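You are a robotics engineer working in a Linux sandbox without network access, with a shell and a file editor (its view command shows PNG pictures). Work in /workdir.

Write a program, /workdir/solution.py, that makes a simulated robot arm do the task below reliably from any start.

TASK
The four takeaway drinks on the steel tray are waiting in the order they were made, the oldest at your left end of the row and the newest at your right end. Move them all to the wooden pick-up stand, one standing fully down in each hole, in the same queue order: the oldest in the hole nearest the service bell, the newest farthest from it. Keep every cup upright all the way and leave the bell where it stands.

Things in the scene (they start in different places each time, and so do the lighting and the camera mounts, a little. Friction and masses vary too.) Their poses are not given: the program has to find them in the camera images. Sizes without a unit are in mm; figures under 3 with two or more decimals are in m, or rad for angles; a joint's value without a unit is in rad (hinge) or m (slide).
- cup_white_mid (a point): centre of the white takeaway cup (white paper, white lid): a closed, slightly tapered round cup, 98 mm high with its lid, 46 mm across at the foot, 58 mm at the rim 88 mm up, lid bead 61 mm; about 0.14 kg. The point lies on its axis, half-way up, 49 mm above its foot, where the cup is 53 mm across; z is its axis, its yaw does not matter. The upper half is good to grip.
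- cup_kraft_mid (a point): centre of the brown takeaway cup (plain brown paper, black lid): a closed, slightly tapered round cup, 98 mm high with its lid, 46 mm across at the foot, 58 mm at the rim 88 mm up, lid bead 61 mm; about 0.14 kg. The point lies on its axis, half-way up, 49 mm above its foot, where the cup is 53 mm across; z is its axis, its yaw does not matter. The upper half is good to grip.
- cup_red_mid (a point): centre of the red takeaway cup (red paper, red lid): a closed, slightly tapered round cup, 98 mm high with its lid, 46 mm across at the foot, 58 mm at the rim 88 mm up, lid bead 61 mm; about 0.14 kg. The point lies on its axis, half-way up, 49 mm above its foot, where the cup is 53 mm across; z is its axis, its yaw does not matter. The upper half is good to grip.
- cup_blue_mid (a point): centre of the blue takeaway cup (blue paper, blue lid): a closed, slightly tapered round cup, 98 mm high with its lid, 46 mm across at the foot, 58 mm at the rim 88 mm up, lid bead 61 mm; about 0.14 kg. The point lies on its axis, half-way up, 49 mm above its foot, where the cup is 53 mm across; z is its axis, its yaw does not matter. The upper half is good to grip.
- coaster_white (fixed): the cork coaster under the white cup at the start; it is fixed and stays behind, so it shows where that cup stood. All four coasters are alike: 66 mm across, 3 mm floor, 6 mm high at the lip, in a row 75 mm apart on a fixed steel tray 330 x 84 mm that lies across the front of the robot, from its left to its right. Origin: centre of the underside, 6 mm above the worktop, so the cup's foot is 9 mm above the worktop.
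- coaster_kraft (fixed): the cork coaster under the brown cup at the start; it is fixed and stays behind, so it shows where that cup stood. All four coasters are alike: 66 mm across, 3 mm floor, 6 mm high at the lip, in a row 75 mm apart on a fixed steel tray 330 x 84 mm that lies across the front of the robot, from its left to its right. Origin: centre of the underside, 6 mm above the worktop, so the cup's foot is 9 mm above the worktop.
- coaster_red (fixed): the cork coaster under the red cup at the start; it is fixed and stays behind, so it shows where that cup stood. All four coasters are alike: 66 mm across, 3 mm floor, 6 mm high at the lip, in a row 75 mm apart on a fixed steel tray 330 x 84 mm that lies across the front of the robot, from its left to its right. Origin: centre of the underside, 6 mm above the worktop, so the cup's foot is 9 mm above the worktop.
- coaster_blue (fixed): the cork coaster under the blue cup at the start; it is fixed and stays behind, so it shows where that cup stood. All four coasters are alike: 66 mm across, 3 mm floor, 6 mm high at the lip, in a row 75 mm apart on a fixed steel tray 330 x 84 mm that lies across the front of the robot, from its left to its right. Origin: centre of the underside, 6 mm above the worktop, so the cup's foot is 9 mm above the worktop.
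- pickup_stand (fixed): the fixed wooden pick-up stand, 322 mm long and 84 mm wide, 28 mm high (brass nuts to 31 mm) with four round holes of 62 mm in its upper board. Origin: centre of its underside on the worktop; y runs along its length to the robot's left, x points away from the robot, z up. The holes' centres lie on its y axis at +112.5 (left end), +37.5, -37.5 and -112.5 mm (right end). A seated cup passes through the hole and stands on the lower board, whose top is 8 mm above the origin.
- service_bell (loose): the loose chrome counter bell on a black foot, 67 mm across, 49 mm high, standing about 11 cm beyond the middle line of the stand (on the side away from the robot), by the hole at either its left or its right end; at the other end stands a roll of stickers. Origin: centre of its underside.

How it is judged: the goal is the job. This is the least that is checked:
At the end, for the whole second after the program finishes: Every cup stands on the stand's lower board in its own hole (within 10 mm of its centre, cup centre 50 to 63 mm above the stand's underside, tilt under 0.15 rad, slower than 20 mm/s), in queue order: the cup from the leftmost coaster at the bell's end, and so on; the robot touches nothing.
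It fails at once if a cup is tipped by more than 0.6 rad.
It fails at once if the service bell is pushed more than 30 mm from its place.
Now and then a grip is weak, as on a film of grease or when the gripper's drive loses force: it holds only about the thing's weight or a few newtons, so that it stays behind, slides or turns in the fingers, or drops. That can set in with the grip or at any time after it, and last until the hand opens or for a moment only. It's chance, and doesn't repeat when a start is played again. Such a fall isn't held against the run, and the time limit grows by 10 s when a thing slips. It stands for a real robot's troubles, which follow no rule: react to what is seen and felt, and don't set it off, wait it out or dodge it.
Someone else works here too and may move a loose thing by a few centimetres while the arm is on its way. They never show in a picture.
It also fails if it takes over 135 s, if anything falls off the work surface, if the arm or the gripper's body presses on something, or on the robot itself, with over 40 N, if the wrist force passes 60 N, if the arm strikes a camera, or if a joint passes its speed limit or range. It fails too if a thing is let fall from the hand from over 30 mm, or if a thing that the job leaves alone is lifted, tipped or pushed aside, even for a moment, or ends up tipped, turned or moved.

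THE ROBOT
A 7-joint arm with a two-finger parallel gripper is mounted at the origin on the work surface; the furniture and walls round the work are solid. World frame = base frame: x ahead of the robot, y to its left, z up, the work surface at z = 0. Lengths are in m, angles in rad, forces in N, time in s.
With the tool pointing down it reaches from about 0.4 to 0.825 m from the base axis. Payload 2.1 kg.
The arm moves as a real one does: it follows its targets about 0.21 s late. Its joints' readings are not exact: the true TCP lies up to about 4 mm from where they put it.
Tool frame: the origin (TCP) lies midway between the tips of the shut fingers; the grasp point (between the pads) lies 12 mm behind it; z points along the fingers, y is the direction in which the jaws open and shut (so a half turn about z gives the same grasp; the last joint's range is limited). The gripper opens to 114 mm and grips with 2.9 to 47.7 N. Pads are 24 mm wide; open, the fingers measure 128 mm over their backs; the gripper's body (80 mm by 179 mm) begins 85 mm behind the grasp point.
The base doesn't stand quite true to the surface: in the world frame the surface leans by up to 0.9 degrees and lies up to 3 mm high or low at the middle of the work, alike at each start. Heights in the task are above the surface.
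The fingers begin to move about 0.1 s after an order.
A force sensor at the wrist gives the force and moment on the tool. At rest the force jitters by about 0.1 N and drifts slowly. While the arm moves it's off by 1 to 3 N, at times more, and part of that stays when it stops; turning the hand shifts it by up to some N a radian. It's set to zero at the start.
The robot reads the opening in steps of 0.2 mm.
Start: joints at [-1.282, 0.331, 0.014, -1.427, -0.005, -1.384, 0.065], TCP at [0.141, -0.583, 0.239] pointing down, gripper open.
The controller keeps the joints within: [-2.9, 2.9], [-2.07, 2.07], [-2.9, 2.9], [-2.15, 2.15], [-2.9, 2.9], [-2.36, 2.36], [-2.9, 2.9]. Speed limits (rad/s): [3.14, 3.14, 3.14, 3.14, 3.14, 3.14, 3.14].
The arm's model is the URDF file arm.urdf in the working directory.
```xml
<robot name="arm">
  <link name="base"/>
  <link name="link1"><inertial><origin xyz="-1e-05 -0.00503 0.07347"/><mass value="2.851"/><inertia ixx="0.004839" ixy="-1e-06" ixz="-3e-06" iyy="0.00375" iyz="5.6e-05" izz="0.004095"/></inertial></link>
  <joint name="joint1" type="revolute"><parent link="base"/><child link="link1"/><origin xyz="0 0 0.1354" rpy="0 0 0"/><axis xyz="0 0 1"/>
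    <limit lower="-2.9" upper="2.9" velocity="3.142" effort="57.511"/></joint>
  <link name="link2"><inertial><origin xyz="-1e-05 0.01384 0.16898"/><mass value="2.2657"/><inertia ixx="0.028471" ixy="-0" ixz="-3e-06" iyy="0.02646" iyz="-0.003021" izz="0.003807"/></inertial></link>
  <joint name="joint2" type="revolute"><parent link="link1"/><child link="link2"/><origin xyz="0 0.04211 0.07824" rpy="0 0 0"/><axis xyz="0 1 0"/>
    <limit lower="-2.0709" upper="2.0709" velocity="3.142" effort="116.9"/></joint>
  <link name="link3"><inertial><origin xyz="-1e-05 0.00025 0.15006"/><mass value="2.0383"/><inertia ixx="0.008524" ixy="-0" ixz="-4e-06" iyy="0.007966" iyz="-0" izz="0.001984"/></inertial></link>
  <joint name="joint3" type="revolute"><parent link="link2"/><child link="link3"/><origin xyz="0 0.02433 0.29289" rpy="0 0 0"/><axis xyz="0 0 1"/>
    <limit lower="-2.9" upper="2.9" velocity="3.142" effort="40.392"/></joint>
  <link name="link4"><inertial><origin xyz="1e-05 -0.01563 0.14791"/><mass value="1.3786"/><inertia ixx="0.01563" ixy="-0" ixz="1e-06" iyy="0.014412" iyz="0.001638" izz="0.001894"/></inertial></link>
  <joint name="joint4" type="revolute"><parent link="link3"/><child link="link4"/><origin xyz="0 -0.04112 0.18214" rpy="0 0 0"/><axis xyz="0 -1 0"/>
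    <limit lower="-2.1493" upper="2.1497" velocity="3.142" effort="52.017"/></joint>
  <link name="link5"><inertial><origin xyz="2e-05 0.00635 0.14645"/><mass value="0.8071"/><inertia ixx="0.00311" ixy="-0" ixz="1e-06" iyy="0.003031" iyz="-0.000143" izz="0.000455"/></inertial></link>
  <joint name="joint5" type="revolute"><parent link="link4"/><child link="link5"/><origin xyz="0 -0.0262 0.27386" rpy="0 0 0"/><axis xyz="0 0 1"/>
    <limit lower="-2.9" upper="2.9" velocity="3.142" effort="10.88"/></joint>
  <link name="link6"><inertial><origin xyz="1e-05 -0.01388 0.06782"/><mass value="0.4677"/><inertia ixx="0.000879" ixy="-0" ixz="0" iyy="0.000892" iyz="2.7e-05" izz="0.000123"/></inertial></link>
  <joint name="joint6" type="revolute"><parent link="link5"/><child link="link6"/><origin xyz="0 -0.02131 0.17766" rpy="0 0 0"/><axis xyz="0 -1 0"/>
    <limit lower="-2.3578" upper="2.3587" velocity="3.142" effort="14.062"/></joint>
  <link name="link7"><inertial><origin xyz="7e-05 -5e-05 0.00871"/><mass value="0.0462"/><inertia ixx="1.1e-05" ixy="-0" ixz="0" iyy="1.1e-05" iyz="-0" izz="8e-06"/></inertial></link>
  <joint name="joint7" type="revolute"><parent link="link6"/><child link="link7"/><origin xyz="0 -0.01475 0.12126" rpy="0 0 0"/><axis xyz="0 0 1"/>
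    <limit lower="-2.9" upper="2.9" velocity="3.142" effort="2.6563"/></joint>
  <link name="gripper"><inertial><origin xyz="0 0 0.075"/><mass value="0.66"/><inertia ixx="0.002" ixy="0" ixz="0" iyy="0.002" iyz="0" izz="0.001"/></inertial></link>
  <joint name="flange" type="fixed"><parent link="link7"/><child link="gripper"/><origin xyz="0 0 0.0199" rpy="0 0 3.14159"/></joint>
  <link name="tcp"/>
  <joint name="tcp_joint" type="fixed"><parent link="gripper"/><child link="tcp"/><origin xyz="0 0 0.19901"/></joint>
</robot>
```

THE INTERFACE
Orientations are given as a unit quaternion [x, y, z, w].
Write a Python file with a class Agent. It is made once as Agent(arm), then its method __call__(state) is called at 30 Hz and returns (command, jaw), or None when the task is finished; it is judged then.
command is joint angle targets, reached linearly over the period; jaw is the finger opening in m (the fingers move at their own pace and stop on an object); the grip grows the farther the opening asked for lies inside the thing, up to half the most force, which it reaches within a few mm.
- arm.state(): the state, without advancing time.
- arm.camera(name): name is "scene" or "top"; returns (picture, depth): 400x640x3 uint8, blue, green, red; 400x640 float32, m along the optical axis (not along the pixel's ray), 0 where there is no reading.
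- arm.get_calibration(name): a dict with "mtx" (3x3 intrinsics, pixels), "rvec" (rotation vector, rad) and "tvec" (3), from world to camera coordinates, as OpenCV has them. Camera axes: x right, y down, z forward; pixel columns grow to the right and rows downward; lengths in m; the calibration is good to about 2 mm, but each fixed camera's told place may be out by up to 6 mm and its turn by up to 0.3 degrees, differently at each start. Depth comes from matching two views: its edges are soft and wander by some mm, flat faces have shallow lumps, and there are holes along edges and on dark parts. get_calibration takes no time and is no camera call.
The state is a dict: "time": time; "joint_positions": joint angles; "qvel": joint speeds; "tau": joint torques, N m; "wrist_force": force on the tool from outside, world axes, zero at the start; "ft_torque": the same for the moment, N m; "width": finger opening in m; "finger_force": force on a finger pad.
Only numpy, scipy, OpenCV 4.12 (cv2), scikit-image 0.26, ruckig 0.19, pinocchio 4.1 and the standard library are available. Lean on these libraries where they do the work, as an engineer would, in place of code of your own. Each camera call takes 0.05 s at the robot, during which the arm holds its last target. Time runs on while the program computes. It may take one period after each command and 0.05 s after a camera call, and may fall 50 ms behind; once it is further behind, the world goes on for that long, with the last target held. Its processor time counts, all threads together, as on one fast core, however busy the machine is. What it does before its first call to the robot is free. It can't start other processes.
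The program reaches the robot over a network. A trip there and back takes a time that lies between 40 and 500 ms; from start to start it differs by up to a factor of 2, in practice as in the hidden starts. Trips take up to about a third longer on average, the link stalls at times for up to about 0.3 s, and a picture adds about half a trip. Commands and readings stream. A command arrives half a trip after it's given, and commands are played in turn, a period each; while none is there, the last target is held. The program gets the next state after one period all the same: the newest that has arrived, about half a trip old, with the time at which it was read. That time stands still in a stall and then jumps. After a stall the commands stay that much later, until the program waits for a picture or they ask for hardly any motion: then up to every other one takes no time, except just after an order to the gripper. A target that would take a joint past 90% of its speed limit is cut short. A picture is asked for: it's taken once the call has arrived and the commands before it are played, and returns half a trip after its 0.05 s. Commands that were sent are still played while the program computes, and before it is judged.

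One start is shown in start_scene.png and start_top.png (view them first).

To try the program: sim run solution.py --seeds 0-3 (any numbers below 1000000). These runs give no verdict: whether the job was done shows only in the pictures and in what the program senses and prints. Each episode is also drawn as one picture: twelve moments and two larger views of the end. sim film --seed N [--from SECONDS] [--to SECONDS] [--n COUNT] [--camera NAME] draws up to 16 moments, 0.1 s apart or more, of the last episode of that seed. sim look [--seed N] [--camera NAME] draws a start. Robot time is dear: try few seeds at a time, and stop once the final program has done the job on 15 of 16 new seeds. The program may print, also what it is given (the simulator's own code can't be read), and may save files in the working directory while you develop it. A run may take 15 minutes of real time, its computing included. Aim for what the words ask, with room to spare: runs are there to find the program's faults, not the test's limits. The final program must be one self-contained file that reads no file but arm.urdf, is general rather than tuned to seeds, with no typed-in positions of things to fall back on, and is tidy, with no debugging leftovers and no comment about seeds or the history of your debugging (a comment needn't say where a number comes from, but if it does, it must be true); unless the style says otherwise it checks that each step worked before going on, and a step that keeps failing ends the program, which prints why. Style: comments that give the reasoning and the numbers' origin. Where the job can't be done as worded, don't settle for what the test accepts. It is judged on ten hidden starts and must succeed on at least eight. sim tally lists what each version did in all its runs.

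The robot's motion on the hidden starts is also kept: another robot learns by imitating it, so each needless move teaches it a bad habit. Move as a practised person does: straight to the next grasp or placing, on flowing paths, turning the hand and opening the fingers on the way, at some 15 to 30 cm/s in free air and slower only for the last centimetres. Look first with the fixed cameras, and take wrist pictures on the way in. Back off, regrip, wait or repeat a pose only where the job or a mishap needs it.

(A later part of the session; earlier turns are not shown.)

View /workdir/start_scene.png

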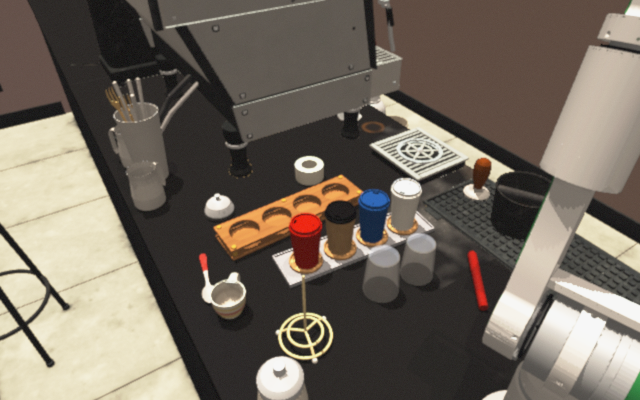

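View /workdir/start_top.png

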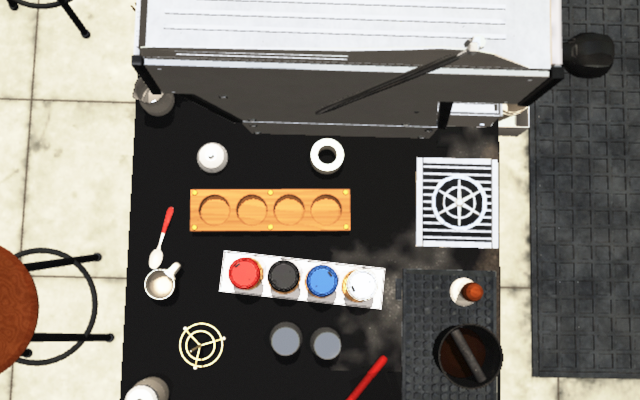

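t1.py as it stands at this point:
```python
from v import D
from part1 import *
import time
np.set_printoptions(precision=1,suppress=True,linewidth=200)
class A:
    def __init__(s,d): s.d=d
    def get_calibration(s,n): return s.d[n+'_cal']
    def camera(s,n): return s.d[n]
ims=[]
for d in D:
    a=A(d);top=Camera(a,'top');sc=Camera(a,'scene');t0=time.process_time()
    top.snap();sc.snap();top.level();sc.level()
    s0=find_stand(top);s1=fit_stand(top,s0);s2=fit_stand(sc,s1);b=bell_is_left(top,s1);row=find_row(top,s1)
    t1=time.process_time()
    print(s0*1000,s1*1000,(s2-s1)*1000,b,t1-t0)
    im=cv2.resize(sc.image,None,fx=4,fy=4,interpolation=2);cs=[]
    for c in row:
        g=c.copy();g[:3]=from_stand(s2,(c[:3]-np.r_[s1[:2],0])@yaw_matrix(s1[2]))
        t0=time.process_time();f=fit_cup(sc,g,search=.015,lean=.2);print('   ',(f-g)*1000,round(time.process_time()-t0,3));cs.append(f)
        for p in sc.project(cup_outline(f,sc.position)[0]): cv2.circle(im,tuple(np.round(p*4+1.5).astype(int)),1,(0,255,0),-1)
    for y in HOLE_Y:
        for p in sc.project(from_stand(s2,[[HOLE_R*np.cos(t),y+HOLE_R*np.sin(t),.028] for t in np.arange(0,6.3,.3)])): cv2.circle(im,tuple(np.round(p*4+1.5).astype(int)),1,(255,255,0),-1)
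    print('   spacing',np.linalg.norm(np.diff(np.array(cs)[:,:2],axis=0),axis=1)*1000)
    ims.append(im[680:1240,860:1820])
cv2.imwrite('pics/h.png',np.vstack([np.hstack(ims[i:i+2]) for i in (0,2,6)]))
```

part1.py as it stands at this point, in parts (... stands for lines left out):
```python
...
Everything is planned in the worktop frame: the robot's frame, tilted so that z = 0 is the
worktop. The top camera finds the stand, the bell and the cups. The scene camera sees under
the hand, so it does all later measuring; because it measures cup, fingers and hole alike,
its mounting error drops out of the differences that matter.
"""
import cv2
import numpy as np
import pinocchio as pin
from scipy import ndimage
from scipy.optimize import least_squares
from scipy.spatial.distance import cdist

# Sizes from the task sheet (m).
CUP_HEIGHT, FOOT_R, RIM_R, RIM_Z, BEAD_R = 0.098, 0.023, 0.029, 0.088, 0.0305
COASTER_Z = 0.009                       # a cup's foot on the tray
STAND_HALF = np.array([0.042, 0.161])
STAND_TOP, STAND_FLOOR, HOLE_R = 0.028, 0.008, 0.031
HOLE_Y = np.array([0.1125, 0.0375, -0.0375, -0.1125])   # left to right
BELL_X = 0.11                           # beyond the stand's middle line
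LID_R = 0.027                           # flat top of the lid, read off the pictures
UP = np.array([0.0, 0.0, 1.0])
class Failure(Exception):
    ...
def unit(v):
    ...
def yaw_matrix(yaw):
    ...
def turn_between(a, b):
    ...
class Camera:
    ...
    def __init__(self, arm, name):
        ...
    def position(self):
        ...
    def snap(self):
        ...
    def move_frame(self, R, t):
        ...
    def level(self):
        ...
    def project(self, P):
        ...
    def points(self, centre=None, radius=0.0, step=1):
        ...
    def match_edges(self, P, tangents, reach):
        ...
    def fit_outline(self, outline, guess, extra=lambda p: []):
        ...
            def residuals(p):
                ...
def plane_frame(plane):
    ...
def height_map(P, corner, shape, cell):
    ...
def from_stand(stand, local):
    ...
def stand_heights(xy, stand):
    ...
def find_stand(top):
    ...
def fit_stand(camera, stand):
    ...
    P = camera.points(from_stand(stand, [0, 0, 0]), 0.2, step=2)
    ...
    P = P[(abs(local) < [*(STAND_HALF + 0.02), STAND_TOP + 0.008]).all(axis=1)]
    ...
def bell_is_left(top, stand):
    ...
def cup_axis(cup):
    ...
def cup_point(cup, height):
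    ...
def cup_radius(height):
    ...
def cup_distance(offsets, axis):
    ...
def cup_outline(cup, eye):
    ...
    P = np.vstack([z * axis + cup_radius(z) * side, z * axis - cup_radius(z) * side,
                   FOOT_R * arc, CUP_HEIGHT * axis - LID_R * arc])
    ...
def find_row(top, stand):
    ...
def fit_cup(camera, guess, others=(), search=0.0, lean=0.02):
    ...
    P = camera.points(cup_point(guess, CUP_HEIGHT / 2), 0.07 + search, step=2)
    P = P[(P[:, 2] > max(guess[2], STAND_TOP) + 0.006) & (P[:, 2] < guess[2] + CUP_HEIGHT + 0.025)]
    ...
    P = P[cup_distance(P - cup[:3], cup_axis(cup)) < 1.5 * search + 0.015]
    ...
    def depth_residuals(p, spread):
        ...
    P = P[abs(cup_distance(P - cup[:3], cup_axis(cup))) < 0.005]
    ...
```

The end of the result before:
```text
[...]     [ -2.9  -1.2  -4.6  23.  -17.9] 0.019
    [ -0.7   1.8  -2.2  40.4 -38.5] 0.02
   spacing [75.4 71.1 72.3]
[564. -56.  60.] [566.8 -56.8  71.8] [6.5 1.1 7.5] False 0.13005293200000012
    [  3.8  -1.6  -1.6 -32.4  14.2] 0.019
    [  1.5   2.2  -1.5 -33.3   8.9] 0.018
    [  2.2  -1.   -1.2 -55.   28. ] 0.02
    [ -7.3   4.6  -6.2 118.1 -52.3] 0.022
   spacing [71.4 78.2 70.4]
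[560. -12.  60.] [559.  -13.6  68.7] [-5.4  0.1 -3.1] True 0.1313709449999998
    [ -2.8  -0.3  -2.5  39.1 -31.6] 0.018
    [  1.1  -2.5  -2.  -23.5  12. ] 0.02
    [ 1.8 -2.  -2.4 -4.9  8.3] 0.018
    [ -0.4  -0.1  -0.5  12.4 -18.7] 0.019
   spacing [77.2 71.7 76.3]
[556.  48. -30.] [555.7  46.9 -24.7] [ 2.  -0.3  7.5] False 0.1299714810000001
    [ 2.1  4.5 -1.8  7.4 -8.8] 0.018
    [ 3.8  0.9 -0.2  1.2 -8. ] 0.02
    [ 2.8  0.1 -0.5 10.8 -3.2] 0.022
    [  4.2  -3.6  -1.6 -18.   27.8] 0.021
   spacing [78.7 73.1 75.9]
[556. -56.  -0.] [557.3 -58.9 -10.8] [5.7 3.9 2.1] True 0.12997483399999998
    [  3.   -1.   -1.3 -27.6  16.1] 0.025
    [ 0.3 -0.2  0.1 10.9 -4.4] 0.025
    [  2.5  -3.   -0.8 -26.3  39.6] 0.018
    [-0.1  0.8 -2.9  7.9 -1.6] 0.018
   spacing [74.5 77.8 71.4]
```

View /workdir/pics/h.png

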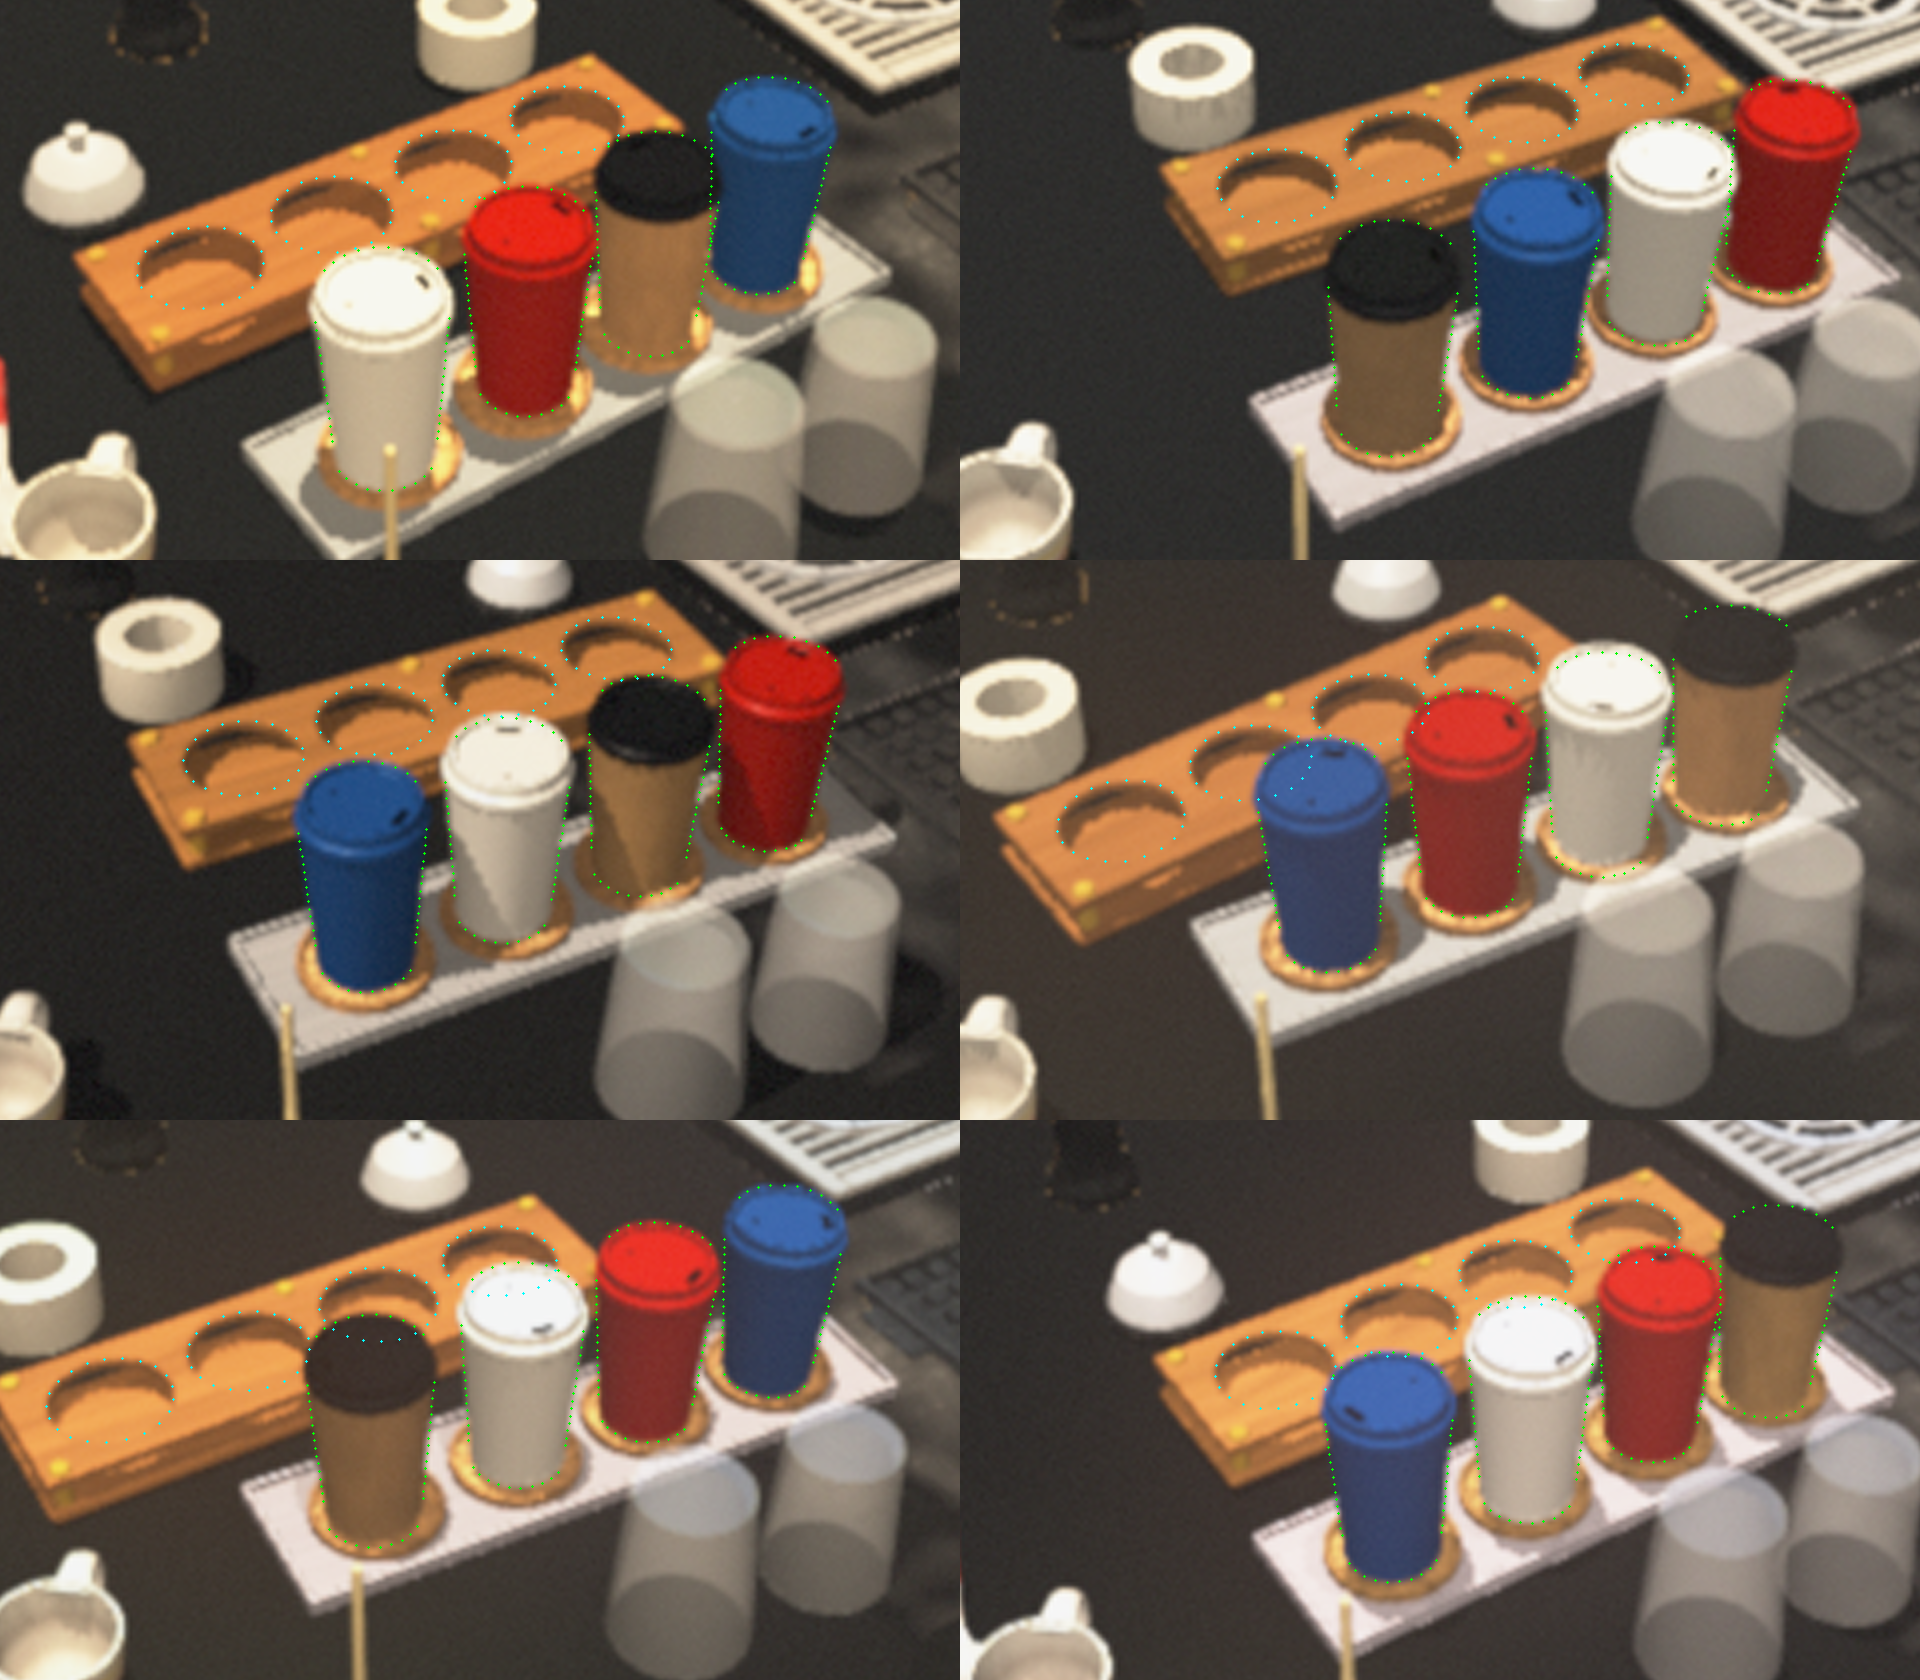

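```bash
cd /workdir; sed -i 's/^import pinocchio as pin/import pinocchio as pin\nimport ruckig/' part1.py
cat > part2.py <<'E'


# ---------------------------------------------------------------------------- moving

PERIOD = 1 / 30
# Tool pointing down, jaws along x (across the rows), the half turn nearest the start pose.
TOOL_DOWN = np.array([[0.0, -1.0, 0.0], [-1.0, 0.0, 0.0], [0.0, 0.0, -1.0]])

# A hand pose is (x, y, z of the TCP, tilt about x, tilt about y, yaw).


def hand_rotation(pose):
    return pin.exp3(np.array([pose[3], pose[4], 0.0])) @ yaw_matrix(pose[5])


class Kinematics:
    """Hand poses in the worktop frame to joint angles and back."""

    def __init__(self):
        self.model = pin.buildModelFromUrdf("arm.urdf")
        self.data = self.model.createData()
        self.tcp = self.model.getFrameId("tcp")
        self.limit = self.model.upperPositionLimit - 0.015
        self.worktop = pin.SE3.Identity()       # in the robot's frame

    def placement(self, q):
        pin.framesForwardKinematics(self.model, self.data, q)
        return self.data.oMf[self.tcp]

    def pose(self, q):
        tcp = self.worktop.actInv(self.placement(q))
        R = tcp.rotation @ TOOL_DOWN.T
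        tilt = turn_between(UP, R[:, 2])
        flat = tilt.T @ R
        return np.r_[tcp.translation, pin.log3(tilt)[:2], np.arctan2(flat[1, 0], flat[0, 0])]

    def solve(self, pose, q):
        """Joint angles near q. At the elbow's limit the tilt gives way, not the position."""
        goal = self.worktop * pin.SE3(hand_rotation(pose) @ TOOL_DOWN, pose[:3].copy())
        weight = np.array([1, 1, 1, 0.05, 0.05, 0.05])
        q = q.copy()
        free = np.arange(7) != 2        # six joints suffice; holding the third keeps the elbow up
        for _ in range(4):
            now = self.placement(q)
            error = np.r_[goal.translation - now.translation,
                          pin.log3(goal.rotation @ now.rotation.T)]
            J = pin.computeFrameJacobian(self.model, self.data, q, self.tcp,
                                         pin.LOCAL_WORLD_ALIGNED)
            q[free] += np.linalg.lstsq(weight[:, None] * J[:, free], weight * error, rcond=None)[0]
            free &= abs(q) < self.limit
            q = np.clip(q, -self.limit, self.limit)
        return q


def stroke(change, speed, accel=0.8):
    """A straight, jerk-limited change of pose, one row of offsets per period."""
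    change = np.r_[change, np.zeros(6 - len(change))]
    length = max(np.linalg.norm(change[:3]), 0.15 * np.linalg.norm(change[3:]), 1e-5)
    task, profile = ruckig.InputParameter(1), ruckig.Trajectory(1)
    task.target_position = [length]
    task.max_velocity, task.max_acceleration, task.max_jerk = [speed], [accel], [5 * accel]
    ruckig.Ruckig(1).calculate(task, profile)
    times = np.linspace(0, profile.duration, int(profile.duration / PERIOD) + 2)[1:]
    return np.outer([profile.at_time(t)[0][0] / length for t in times], change)


def overlay(*timed):
    """Add up (first period, stroke) pairs: overlapping strokes make one rounded path."""
    length = max(start + len(s) for start, s in timed)
    path = np.zeros((length, 6))
    for start, s in timed:
        path[start:start + len(s)] += s
        path[start + len(s):] += s[-1]
    return path
E
cat > exp.py <<'E'

import pickle
class Agent:
    def __init__(s,arm):
        s.arm=arm;s.k=Kinematics();s.top=Camera(arm,'top');s.sc=Camera(arm,'scene');s.g=s.job();s.log=[];s.pics=[];s.jaw=.095
    def __call__(s,st):
        s.st=st
        try: next(s.g)
        except StopIteration:
            pickle.dump((s.log,s.pics,s.k.worktop.homogeneous,s.sc.K,s.sc.R,s.sc.t),open('data/exp.pkl','wb'));return None
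        s.log.append(dict(st,cmd=s.q.copy(),pose=s.pose.copy(),meas=s.k.pose(st['joint_positions']),jaw=s.jaw))
        return s.q,s.jaw
    def play(s,path):
        p0=s.pose
        for d in path:
            s.pose=p0+d;s.q=s.k.solve(s.pose,s.q);yield
    def wait(s,t):
        for _ in range(int(t*30)): yield
    def pic(s,n):
        t=s.arm.state()['time'];s.sc.snap();st=s.arm.state();s.pics.append((n,s.sc.image,s.sc.depth,s.k.pose(st['joint_positions']),st));print(n,t,st['time'],s.pose*1e3,s.pics[-1][3]*1e3,st['width'],st['finger_force'])
    def job(s):
        np.set_printoptions(precision=1,suppress=True,linewidth=200)
        top,sc=s.top,s.sc
        top.snap();sc.snap();pl=(top.level()+sc.level())/2
        s1=fit_stand(top,find_stand(top));s2=fit_stand(sc,s1);row=find_row(top,s1)
        R,t=plane_frame(pl);s.k.worktop=pin.SE3(R,t+np.r_[(s1-s2)[:2]*.4,0])
        s.q=s.st['joint_positions'].copy();s.pose=s.k.pose(s.q)
        for i in range(2):
            g=row[i].copy();g[:2]+=(s2-s1)[:2];c=fit_cup(sc,g,search=.015);print(c*1e3)
            yield from s.play(stroke(np.r_[c[:2],.135,0,0,0]-s.pose,.28))
            s.pic('hover');yield from s.wait(.7);s.pic('hover2')
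            z=[.064,.050][i]
            yield from s.play(stroke([0,0,z-.135],.12))
            yield from s.wait(.3);s.jaw=.045;yield from s.wait(1.2);s.pic('grip')
            yield from s.play(stroke([0,0,.05],.15))
            h=from_stand(s2,[0,HOLE_Y[i],0])
            yield from s.play(stroke(h[:2]-s.pose[:2],.2));s.pic('over');yield from s.wait(.7);s.pic('over2')
            f=fit_cup(sc,np.r_[s.pose[:2],.059,0,0],search=.015,lean=.05);print('held',f*1e3,h*1e3)
            yield from s.play(stroke(h[:2]-f[:2],.1))
            yield from s.play(stroke([0,0,-.045],.08));yield from s.play(stroke([0,0,-.009],.008));yield from s.wait(.6)
            s.jaw=.095;yield from s.wait(.8);s.pic('rel')
            yield from s.play(stroke([0,0,.135-s.pose[2]],.15))
E
cat part1.py part2.py exp.py > run.py; sim run run.py --seeds 0
cat > v5.py <<'E'
import pickle,numpy as np,cv2
np.set_printoptions(precision=1,suppress=True,linewidth=200)
log,pics,*_=pickle.load(open('data/exp.pkl','rb'))
for l in log[60:330:3]: print('%.2f'%l['time'],l['pose'][:3]*1e3,(l['meas']-l['pose'])*1e3,l['wrist_force'],'%.1f %.1f %.1f'%(l['jaw']*1e3,l['width']*1e3,l['finger_force']))
ims=[cv2.resize(p[1][60:310,220:440],None,fx=3,fy=3,interpolation=2) for p in pics]
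cv2.imwrite('pics/h.png',np.vstack([np.hstack([ims[i] for i in r]) for r in ((1,2,4),(7,8,10))]))
E
python v5.py
```

View /workdir/pics/h.png

```text
seed 0: ran (29.2 s, 0.05 s of it while the program computed)
  peaks (forces smoothed over 0.04 s; joint_speed as a share of its limit): {'wrist_N': 9.93, 'joint_speed': 0.26}
  printed:
    [440.2  53.5   7.6 -20.4  15.3]
    hover 3.425 3.6333 [440.2  53.5 135.    0.    0.    0. ] [436.8  50.  136.1   0.3  -0.2   3.2] 0.095064 0.0
    hover2 4.3333 4.4833 [440.2  53.5 135.    0.    0.    0. ] [440.2  53.5 135.   -0.    0.   -0.1] 0.095064 0.0
    grip 6.9583 7.1167 [440.2  53.5  64.    0.    0.    0. ] [440.1  53.5  63.9  -0.1   0.3   0. ] 0.058249999999999996 23.850315674208105
    over 8.95 9.1083 [550.  106.9 114.    0.    0.    0. ] [546.5 104.3 114.4   1.4  -3.7  -1.3] 0.058249999999999996 23.850105435121804
    over2 9.8083 9.975 [550.  106.9 114.    0.    0.    0. ] [550.  106.7 114.   -0.1  -0.1  -0.3] 0.058249999999999996 23.849449180997908
    held [551.1 107.1  59.5 -45.1  20.3] [550.  106.9   0. ]
    rel 13.7 13.8833 [548.9 106.7  60.    0.    0.    0. ] [547.8 106.4  59.5  -1.1   3.3   0.3] 0.095064 0.0
    [435.1 -21.6   7.2 -33.2  25.5]
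    hover 15.95 16.125 [435.1 -21.6 135.    0.    0.    0. ] [438.  -20.4 135.7  -0.2   0.3  -5.2] 0.095064 0.0
    hover2 16.825 16.9917 [435.1 -21.6 135.    0.    0.    0. ] [435.2 -21.3 135.    0.2  -0.1   1. ] 0.095064 0.0
    grip 19.55 19.7167 [435.1 -21.6  50.    0.    0.    0. ] [435.2 -21.6  49.9  -0.   -0.5   0.1] 0.058249999999999996 23.849871607962996
    over 21.625 21.7917 [554.3  32.  100.    0.    0.    0. ] [551.   30.4 100.2   0.8  -3.    0.1] 0.058249999999999996 23.849777933210135
    over2 22.4833 22.6667 [554.3  32.  100.    0.    0.    0. ] [554.3  32.1 100.    0.   -0.    0. ] 0.058249999999999996 23.850094304652885
    held [555.4  34.2  60.4 -66.   -9.1] [554.3  32.    0. ]
    rel 26.475 26.6333 [553.2  29.9  46.    0.    0.    0. ] [552.3  29.4  45.6  -0.7   2.6  -0.2] 0.095064 0.0
seed 0 drawn, picture: /workdir/pics/film_9_0.png
1 run
2.33 [ 347.5 -143.6  167.8] [-38.9 -88.   15.7  -2.4  -1.4  32.8] [0.5 1.1 0.5] 95.0 95.1 0.0
2.42 [ 359.2 -118.6  163.6] [-39.2 -88.3  15.7  -2.3  -1.6  31.8] [ 0.4  0.1 -1. ] 95.0 95.1 0.0
2.52 [370.9 -93.7 159.5] [-39.8 -89.1  15.7  -2.   -1.8  29.4] [-0.9 -0.4 -0.1] 95.0 95.1 0.0
2.62 [382.7 -68.8 155.3] [-40.7 -90.2  16.3  -2.1  -2.6  26.5] [ 0.6 -0.7 -0.2] 95.0 95.1 0.0
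2.73 [394.4 -43.8 151.2] [-40.1 -87.8  16.5  -1.7  -2.2  26.6] [ 1.3  0.7 -1.7] 95.0 95.1 0.0
2.83 [406.1 -18.9 147. ] [-40.  -87.8  16.4  -1.7  -2.8  27.6] [ 0.9  0.9 -0.1] 95.0 95.1 0.0
2.92 [417.7   5.7 143. ] [-42.1 -89.6  15.3  -1.2  -0.9  27.5] [ 1.9 -0.3 -0.5] 95.0 95.1 0.0
3.02 [427.8  27.2 139.4] [-43.3 -86.2  14.3  -0.7   6.7  26.1] [ 0.3 -1.5  1.7] 95.0 95.1 0.0
3.12 [435.   42.6 136.8] [-38.6 -77.   12.8  -0.9   6.1  22.5] [ 0.6 -0.  -0.5] 95.0 95.1 0.0
3.23 [438.9  50.8 135.5] [-30.5 -60.3  10.2  -0.9   4.9  18.4] [ 0.5 -1.7  0.5] 95.0 95.1 0.0
3.33 [440.1  53.4 135. ] [-19.5 -38.8   7.    0.   -0.5  18.1] [ 2.6 -1.3 -0.7] 95.0 95.1 0.0
3.42 [440.2  53.5 135. ] [-12.  -21.5   4.1   0.6  -0.   10.5] [0.2 0.3 0.4] 95.0 95.1 0.0
3.73 [440.2  53.5 135. ] [-1.8 -1.3  0.6  0.2 -0.1  1.9] [ 0.2 -0.1 -0.2] 95.0 95.1 0.0
3.83 [440.2  53.5 135. ] [-0.9 -0.3  0.2  0.1  0.   0.9] [ 0.7 -0.4  0. ] 95.0 95.1 0.0
3.93 [440.2  53.5 135. ] [-0.4 -0.   0.1  0.   0.1  0.5] [ 0.4 -0.1 -0.4] 95.0 95.1 0.0
4.04 [440.2  53.5 135. ] [-0.2  0.1  0.   0.   0.1  0.3] [0.5 0.  0.1] 95.0 95.1 0.0
4.12 [440.2  53.5 135. ] [-0.1  0.  -0.  -0.   0.1  0.1] [ 0.5 -0.2 -0. ] 95.0 95.1 0.0
4.24 [440.2  53.5 135. ] [-0.1 -0.  -0.  -0.   0.1 -0.1] [ 0.5 -0.   0.1] 95.0 95.1 0.0
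4.33 [440.2  53.5 135. ] [-0.  -0.1  0.  -0.   0.1 -0.2] [ 0.5 -0.  -0. ] 95.0 95.1 0.0
4.58 [440.2  53.5 133.6] [-0.  -0.   1.4 -0.   0.  -0.1] [ 0.7  0.  -0.1] 95.0 95.1 0.0
4.70 [440.2  53.5 127.5] [-0.  -0.   7.5 -0.   0.  -0.1] [ 0.5  0.  -0. ] 95.0 95.1 0.0
4.78 [440.2  53.5 117. ] [ 0.1  0.  17.8 -0.   0.  -0.1] [ 0.4 -0.2 -0.2] 95.0 95.1 0.0
4.89 [440.2  53.5 105.3] [ 0.4  0.1 28.  -0.3  1.1  0. ] [ 0.7 -0.2  0.5] 95.0 95.1 0.0
5.00 [440.2  53.5  93.7] [ 1.6  0.4 33.   0.5 -2.3  0.1] [ 1.1 -0.5  0.3] 95.0 95.1 0.0
5.08 [440.2  53.5  82. ] [ 1.3  0.3 36.7  0.4 -1.7  0. ] [ 0.6 -0.1 -0.7] 95.0 95.1 0.0
5.19 [440.2  53.5  71.5] [ 0.5  0.1 35.4  0.  -0.   0. ] [ 0.2 -1.5 -0.1] 95.0 95.1 0.0
5.29 [440.2  53.5  65.4] [ 0.2  0.  30.  -0.1  0.6  0. ] [ 1.2 -0.6 -0.3] 95.0 95.1 0.0
5.39 [440.2  53.5  64. ] [ 0.1  0.  20.2 -0.1  0.8 -0. ] [ 0.4  0.5 -0.6] 95.0 95.1 0.0
5.49 [440.2  53.5  64. ] [-0.1 -0.  10.8 -0.2  1.1 -0. ] [ 0.6 -0.6  0.3] 95.0 95.1 0.0
5.58 [440.2  53.5  64. ] [-0.2 -0.   5.3 -0.2  1.  -0. ] [ 0.3 -0.1  0.1] 95.0 95.1 0.0
5.68 [440.2  53.5  64. ] [-0.1 -0.   2.3 -0.1  0.5  0. ] [ 1.  -0.   0.3] 95.0 95.1 0.0
5.79 [440.2  53.5  64. ] [ 0.1  0.   0.9 -0.  -0.1  0. ] [ 0.9 -0.4  0.2] 45.0 95.1 0.0
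5.88 [440.2  53.5  64. ] [ 0.1  0.   0.5  0.  -0.3  0.1] [ 0.8 -0.1  0.2] 45.0 95.1 0.0
5.99 [440.2  53.5  64. ] [ 0.1  0.   0.3  0.  -0.3  0.1] [ 0.9  0.2 -0.1] 45.0 92.0 0.0
6.09 [440.2  53.5  64. ] [ 0.1  0.   0.1  0.  -0.2  0. ] [ 0.9  0.  -0.1] 45.0 80.4 0.0
6.18 [440.2  53.5  64. ] [ 0.   0.   0.1  0.  -0.1  0.1] [ 0.7  0.  -0. ] 45.0 68.3 0.0
6.29 [440.2  53.5  64. ] [-0.5 -0.1 -0.  -0.3  1.2  0.2] [ 0.5 -0.2  0.2] 45.0 58.5 23.9
6.40 [440.2  53.5  64. ] [-0.5 -0.1 -0.  -0.2  1.2  0.2] [ 0.4 -0.   0.3] 45.0 58.2 23.9
6.50 [440.2  53.5  64. ] [-0.5 -0.1 -0.  -0.2  1.1  0.2] [0.2 0.1 0.7] 45.0 58.2 23.8
6.58 [440.2  53.5  64. ] [-0.3 -0.  -0.  -0.1  0.6  0.1] [0.3 0.  0.5] 45.0 58.2 23.9
6.68 [440.2  53.5  64. ] [-0.3 -0.  -0.  -0.1  0.6  0.1] [0.4 0.  0.5] 45.0 58.2 23.9
6.79 [440.2  53.5  64. ] [-0.1 -0.  -0.  -0.   0.2  0.1] [0.2 0.1 0.3] 45.0 58.2 23.8
6.89 [440.2  53.5  64. ] [-0.1 -0.  -0.  -0.   0.2  0.1] [ 0.2 -0.   0.6] 45.0 58.2 23.8
7.15 [440.2  53.5  64.2] [-0.1 -0.  -0.2 -0.1  0.3  0. ] [-0.1  0.1  1.1] 45.0 58.2 23.9
7.25 [440.2  53.5  66.7] [-0.1 -0.  -2.8 -0.1  0.3  0. ] [-0.1  0.1  1.1] 45.0 58.2 23.9
7.36 [440.2  53.5  74.7] [ -0.1  -0.  -10.8  -0.1   0.3  -0. ] [0.  0.1 1.2] 45.0 58.2 23.9
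7.45 [440.2  53.5  86.8] [ -0.2  -0.  -22.9  -0.2   0.4   0.1] [0.6 0.  0.7] 45.0 58.2 23.9
7.55 [440.2  53.5  99.5] [ -0.8  -0.1 -34.1  -0.2   1.4  -0. ] [ 1.2  0.4 -1.8] 45.0 58.2 23.9
7.65 [440.2  53.5 109.3] [ -3.3  -0.5 -36.1  -1.8   9.3   0.1] [-0.2 -0.5 -1.7] 45.0 58.2 23.9
7.74 [440.2  53.5 113.4] [ -1.6  -0.1 -29.9  -1.1   4.9   0.3] [ 0.4  0.5 -1.2] 45.0 58.2 23.9
7.85 [440.2  53.5 114. ] [  0.5   0.4 -17.7  -0.1  -1.    0.6] [ 1.4  0.2 -0.7] 45.0 58.2 23.8
7.95 [440.8  53.8 114. ] [ 0.5  0.3 -8.8  0.2 -3.   1.1] [ 0.3  0.2 -0.6] 45.0 58.2 23.9
8.04 [444.9  55.8 114. ] [-4.1 -1.7 -4.1  0.  -2.1  1.3] [ 0.7  0.2 -1.2] 45.0 58.2 23.9
8.15 [455.5  61.  114. ] [-15.3  -6.9  -1.7  -0.3   0.2   1.3] [ 0.4 -0.2 -1.2] 45.0 58.2 23.8
8.25 [471.3  68.7 114. ] [-31.  -14.5  -0.   -0.6   2.9   1.2] [-0.1 -0.7 -1.1] 45.0 58.2 23.9
8.35 [489.1  77.3 114. ] [-42.6 -21.5   1.1  -0.   -0.4  -1.4] [-0.4 -1.4 -0.6] 45.0 58.2 23.8
8.45 [507.  86. 114.] [-50.2 -25.5   1.1   0.5  -0.7  -2.5] [-0.7 -0.4 -0.8] 45.0 58.2 23.9
8.55 [524.5  94.5 114. ] [-53.7 -27.1   1.    0.8  -0.3  -2.4] [ 0.6 -0.7 -1.5] 45.0 58.2 23.8
8.65 [539.  101.6 114. ] [-51.9 -26.3   1.1   0.8  -0.3  -2.2] [ 0.4 -2.2 -2.2] 45.0 58.2 23.9
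8.75 [547.3 105.6 114. ] [-43.1 -21.9   1.1   0.8  -0.3  -1.8] [ 1.8  0.2 -0.8] 45.0 58.2 23.9
8.85 [549.8 106.8 114. ] [-28.7 -15.    1.    1.3  -1.9  -1.6] [-0.3  0.4 -2.1] 45.0 58.2 23.9
8.95 [550.  106.9 114. ] [-13.5  -8.    0.9   2.8  -7.7  -1.7] [-0.4 -0.8 -1.4] 45.0 58.2 23.8
9.21 [550.  106.9 114. ] [-1.3 -1.3  0.2  0.8 -2.2 -1. ] [ 0.4 -0.6 -1.3] 45.0 58.2 23.8
9.31 [550.  106.9 114. ] [-0.4 -0.6  0.2  0.4 -1.3 -0.7] [ 0.6 -0.4 -1. ] 45.0 58.2 23.8
9.42 [550.  106.9 114. ] [-0.1 -0.4  0.1  0.2 -0.8 -0.5] [ 0.7 -0.1 -1.1] 45.0 58.2 23.9
9.45 [550.  106.9 114. ] [-0.1 -0.3  0.1  0.2 -0.7 -0.5] [ 0.6 -0.1 -1.1] 45.0 58.2 23.8
9.61 [550.  106.9 114. ] [ 0.  -0.2  0.1  0.  -0.4 -0.3] [ 0.8 -0.3 -1.1] 45.0 58.2 23.9
9.72 [550.  106.9 114. ] [ 0.  -0.2  0.  -0.  -0.2 -0.3] [ 0.6 -0.3 -1.2] 45.0 58.2 23.9
9.81 [550.  106.9 114. ] [ 0.  -0.2  0.  -0.1 -0.2 -0.3] [ 0.6 -0.4 -1.1] 45.0 58.2 23.8
10.07 [549.3 106.8 114. ] [ 0.7 -0.1  0.  -0.1 -0.1 -0.3] [ 0.6 -0.4 -1. ] 45.0 58.2 23.9
10.18 [548.9 106.7 114. ] [ 1.1  0.   0.  -0.1 -0.1 -0.3] [ 0.7 -0.4 -1. ] 45.0 58.2 23.9
10.27 [548.9 106.7 113.4] [ 1.1  0.   0.6 -0.1 -0.1 -0.3] [ 0.6 -0.2 -1.2] 45.0 58.2 23.8
10.38 [548.9 106.7 109.3] [ 1.1  0.   4.8 -0.1 -0.1 -0.3] [ 0.7 -0.3 -1. ] 45.0 58.2 23.8
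10.48 [548.9 106.7 101.9] [ 1.1  0.  12.1 -0.1 -0.1 -0.4] [ 0.8 -0.3 -1. ] 45.0 58.2 23.8
10.57 [548.9 106.7  94.1] [ 1.4  0.1 19.5  0.2 -1.5 -0.4] [ 0.6 -0.4 -0.5] 45.0 58.2 23.8
10.68 [548.9 106.7  86.3] [ 1.3  0.1 23.6  0.5 -2.6 -0.4] [ 0.9 -0.5 -0. ] 45.0 58.2 23.8
10.77 [548.9 106.7  78.5] [ 0.6 -0.  25.3  0.2 -1.3 -0.3] [-0.  -0.5 -0.6] 45.0 58.2 23.8
10.87 [548.9 106.7  71.9] [-0.1 -0.2 24.4 -0.3  0.6 -0.2] [-0.1 -0.6 -1.1] 45.0 58.2 23.8
10.97 [548.9 106.7  69.2] [-0.6 -0.1 18.6 -0.5  2.  -0. ] [ 0.9 -0.5 -1. ] 45.0 58.2 23.8
11.07 [548.9 106.7  69. ] [-0.5 -0.1 11.2 -0.4  1.9  0.1] [ 0.5 -0.  -2. ] 45.0 58.2 23.9
11.18 [548.9 106.7  68.3] [-0.5 -0.1  6.1 -0.4  1.7  0.1] [-0.1  0.1 -1.7] 45.0 58.2 23.8
11.28 [548.9 106.7  67.5] [-0.3 -0.   3.8 -0.3  1.1  0.1] [-0.  -0.1 -1.1] 45.0 58.2 23.9
11.36 [548.9 106.7  66.7] [-0.1  0.   3.3 -0.1  0.5  0.1] [ 0.3 -0.2 -1.2] 45.0 58.2 23.9
11.48 [548.9 106.7  65.9] [-0.   0.   2.7 -0.   0.1  0.1] [ 0.6 -0.  -1.6] 45.0 58.2 23.8
11.56 [548.9 106.7  65.2] [ 0.   0.1  2.8  0.  -0.   0.1] [ 0.5 -0.1 -1. ] 45.0 58.2 23.8
11.67 [548.9 106.7  64.4] [ 0.   0.1  2.7  0.  -0.   0.1] [ 0.6 -0.3 -0.9] 45.0 58.2 23.8
11.78 [548.9 106.7  63.6] [ 0.   0.1  2.5  0.  -0.   0.1] [ 1.1 -0.3 -1. ] 45.0 58.2 23.9
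11.88 [548.9 106.7  62.8] [ 0.   0.1  2.5  0.  -0.   0.1] [ 0.8 -0.3 -1.3] 45.0 58.2 23.8
11.97 [548.9 106.7  62. ] [ 0.   0.   2.6  0.  -0.   0.1] [ 1.  -0.  -1.3] 45.0 58.2 23.8
12.07 [548.9 106.7  61.2] [0.  0.  2.6 0.  0.  0.1] [ 1.1 -0.3 -1.3] 45.0 58.2 23.9
```

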